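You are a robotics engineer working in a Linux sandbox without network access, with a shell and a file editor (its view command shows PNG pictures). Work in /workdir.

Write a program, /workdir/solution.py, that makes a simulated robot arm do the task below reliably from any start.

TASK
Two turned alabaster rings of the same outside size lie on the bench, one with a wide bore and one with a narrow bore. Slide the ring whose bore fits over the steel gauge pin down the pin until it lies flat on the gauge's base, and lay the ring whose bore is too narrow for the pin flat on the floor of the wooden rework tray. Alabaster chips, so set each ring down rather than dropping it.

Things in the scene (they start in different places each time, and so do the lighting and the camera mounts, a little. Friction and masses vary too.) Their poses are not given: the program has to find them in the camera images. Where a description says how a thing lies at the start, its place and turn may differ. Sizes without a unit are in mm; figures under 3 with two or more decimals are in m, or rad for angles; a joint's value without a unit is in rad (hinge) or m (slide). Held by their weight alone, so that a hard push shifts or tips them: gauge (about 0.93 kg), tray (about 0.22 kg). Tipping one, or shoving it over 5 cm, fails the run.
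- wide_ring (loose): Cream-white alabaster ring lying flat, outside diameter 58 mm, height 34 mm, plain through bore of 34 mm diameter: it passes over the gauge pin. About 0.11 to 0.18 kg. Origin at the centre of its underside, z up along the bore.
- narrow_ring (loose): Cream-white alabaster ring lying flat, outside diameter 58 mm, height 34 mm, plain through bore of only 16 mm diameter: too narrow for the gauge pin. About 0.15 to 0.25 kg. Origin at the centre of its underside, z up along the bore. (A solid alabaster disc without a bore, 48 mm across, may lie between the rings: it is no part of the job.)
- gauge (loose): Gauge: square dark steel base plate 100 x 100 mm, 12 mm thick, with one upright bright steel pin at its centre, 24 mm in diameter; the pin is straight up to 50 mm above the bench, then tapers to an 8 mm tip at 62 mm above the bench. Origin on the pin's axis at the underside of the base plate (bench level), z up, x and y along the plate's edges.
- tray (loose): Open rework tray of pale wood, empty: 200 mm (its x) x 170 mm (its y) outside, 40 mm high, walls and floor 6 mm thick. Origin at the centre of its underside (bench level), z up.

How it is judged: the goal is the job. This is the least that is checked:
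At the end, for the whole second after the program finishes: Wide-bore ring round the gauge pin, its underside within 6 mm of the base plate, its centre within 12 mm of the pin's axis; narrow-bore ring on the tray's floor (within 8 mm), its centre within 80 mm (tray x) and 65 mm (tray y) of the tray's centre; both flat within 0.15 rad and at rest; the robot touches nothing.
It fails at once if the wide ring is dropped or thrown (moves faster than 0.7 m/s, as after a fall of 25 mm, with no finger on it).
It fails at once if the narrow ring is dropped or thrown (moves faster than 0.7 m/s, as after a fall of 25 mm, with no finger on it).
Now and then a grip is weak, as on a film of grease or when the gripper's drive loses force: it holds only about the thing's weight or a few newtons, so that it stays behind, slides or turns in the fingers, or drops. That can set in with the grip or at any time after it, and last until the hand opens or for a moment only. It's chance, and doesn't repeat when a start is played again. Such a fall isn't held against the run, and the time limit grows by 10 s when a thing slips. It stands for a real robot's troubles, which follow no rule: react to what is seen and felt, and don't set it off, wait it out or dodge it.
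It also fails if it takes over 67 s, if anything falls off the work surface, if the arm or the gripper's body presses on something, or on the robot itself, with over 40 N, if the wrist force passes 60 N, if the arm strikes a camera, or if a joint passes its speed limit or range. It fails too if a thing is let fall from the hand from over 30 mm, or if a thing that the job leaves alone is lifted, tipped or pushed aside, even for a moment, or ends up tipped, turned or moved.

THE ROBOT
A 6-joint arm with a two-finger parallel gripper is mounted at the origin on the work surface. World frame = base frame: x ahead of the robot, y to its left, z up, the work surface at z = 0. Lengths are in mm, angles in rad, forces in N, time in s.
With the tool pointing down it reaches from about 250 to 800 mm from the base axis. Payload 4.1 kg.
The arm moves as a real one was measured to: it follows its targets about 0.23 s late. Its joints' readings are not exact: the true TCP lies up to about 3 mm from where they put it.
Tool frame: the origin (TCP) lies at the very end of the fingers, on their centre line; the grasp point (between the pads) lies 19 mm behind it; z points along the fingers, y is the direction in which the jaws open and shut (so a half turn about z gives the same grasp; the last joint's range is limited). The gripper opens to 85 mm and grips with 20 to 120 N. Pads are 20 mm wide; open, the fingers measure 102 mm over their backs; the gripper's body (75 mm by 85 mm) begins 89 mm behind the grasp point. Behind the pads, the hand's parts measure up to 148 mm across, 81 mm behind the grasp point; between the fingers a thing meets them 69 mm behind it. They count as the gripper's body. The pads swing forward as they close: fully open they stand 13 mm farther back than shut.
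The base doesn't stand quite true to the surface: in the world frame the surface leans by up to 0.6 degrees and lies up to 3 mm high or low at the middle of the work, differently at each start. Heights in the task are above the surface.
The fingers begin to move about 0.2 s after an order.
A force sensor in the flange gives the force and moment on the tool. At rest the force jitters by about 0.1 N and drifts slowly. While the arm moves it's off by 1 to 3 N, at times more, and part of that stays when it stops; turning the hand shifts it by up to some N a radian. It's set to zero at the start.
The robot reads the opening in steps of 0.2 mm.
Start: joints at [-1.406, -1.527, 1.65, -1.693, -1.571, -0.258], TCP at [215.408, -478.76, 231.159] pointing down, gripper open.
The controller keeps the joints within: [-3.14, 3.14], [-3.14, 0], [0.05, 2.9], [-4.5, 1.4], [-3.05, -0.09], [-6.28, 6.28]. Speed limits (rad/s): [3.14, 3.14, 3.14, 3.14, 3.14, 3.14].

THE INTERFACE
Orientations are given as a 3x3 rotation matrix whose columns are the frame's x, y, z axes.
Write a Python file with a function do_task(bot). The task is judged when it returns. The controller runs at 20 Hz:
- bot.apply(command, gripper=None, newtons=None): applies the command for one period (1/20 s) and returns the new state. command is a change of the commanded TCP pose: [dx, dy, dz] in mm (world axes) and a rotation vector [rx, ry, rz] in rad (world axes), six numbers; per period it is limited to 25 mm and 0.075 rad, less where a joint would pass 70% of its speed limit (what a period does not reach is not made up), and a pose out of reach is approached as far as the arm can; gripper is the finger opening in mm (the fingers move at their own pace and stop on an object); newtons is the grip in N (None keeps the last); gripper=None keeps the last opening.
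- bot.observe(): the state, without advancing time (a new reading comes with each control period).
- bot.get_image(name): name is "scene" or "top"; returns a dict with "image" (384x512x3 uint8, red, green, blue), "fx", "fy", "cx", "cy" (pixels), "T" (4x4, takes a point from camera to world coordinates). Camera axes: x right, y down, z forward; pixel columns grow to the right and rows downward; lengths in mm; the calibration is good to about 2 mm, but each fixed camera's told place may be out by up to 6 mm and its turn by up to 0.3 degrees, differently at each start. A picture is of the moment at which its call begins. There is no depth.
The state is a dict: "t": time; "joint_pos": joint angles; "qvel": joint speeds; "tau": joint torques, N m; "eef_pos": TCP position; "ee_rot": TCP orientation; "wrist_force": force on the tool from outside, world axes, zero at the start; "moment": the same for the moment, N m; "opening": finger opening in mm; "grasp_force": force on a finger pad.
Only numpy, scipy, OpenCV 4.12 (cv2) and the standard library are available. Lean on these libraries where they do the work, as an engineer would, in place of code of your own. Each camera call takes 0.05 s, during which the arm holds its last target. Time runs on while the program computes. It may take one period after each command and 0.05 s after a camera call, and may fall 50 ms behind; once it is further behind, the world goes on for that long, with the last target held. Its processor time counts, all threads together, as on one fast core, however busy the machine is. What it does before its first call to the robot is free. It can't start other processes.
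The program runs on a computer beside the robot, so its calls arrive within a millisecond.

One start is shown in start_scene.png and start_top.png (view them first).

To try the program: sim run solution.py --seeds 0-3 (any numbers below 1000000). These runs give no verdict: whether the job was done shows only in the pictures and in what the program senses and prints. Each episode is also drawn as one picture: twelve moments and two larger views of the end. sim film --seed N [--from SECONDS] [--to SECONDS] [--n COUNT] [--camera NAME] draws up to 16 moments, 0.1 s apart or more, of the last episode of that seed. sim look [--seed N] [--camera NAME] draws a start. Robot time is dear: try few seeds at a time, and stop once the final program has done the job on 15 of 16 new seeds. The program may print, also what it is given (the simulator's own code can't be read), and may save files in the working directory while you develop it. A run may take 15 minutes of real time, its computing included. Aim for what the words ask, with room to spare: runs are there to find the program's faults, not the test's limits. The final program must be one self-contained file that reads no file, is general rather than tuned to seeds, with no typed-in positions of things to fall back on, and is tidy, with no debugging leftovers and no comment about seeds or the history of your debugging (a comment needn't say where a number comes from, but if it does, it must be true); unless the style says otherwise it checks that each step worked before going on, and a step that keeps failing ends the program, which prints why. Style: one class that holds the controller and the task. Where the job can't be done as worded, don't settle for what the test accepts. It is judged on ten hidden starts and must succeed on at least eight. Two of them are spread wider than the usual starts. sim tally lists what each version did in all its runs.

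View /workdir/start_scene.png

View /workdir/start_top.png

```bash
cd /workdir; ls -la; sim --help; sim run --help; sim look --help; sim film --help; nproc; python3 -V
```

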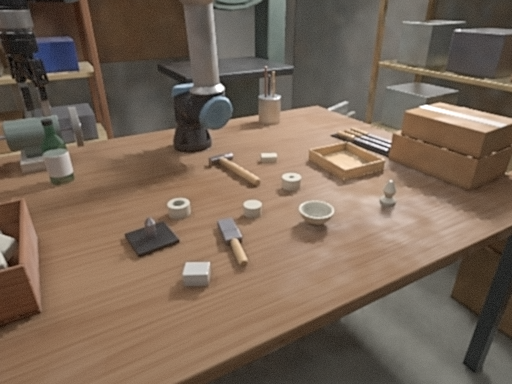

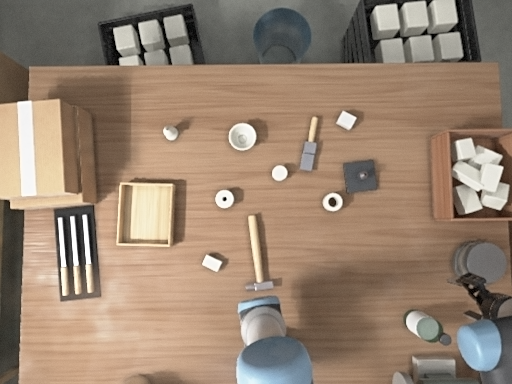

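```text
total 560
drwxr-xr-x  3 agent agent   4096 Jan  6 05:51 .
drwxr-xr-x 23 root  root    4096 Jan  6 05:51 ..
drwxr-xr-x  2 agent agent   4096 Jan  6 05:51 pics
-rw-r--r--  1 agent agent 286058 Jan  1  1970 start_scene.png
-rw-r--r--  1 agent agent 272201 Jan  1  1970 start_top.png
usage: sim [-h] {run,look,film,tally} ...

positional arguments:
  {run,look,film,tally}

options:
  -h, --help            show this help message and exit
usage: sim run [-h] [--seeds SEEDS] [--film] program

positional arguments:
  program

options:
  -h, --help     show this help message and exit
  --seeds SEEDS
  --film
usage: sim look [-h] [--seed SEED] [--camera CAMERA]

options:
  -h, --help       show this help message and exit
  --seed SEED
  --camera CAMERA
usage: sim film [-h] [--seed SEED] [--from START] [--to STOP] [--n N]
                [--camera CAMERA]

options:
  -h, --help       show this help message and exit
  --seed SEED
  --from START
  --to STOP
  --n N
  --camera CAMERA
4
Python 3.13.15
```

```bash
cd /workdir; for s in 1 2 3 4 5 6 7 8 9 10 11 12; do sim look --seed $s --camera top; done; sim look --seed 1;  ls -la pics
```

```text
picture: /workdir/pics/look_1.png
picture: /workdir/pics/look_2.png
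picture: /workdir/pics/look_3.png
picture: /workdir/pics/look_4.png
picture: /workdir/pics/look_5.png
picture: /workdir/pics/look_6.png
picture: /workdir/pics/look_7.png
picture: /workdir/pics/look_8.png
picture: /workdir/pics/look_9.png
picture: /workdir/pics/look_10.png
picture: /workdir/pics/look_11.png
picture: /workdir/pics/look_12.png
picture: /workdir/pics/look_13.png
total 3480
drwxr-xr-x 2 agent agent   4096 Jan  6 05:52 .
drwxr-xr-x 3 agent agent   4096 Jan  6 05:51 ..
-rw-r--r-- 1 agent agent 271657 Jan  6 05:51 look_1.png
-rw-r--r-- 1 agent agent 267829 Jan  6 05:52 look_10.png
-rw-r--r-- 1 agent agent 273283 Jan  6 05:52 look_11.png
-rw-r--r-- 1 agent agent 274195 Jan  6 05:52 look_12.png
-rw-r--r-- 1 agent agent 281517 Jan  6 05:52 look_13.png
-rw-r--r-- 1 agent agent 270268 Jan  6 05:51 look_2.png
-rw-r--r-- 1 agent agent 270090 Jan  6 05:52 look_3.png
-rw-r--r-- 1 agent agent 267083 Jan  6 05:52 look_4.png
-rw-r--r-- 1 agent agent 273381 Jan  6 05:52 look_5.png
-rw-r--r-- 1 agent agent 271066 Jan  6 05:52 look_6.png
-rw-r--r-- 1 agent agent 269352 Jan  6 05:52 look_7.png
-rw-r--r-- 1 agent agent 272049 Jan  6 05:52 look_8.png
-rw-r--r-- 1 agent agent 274005 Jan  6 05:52 look_9.png
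```

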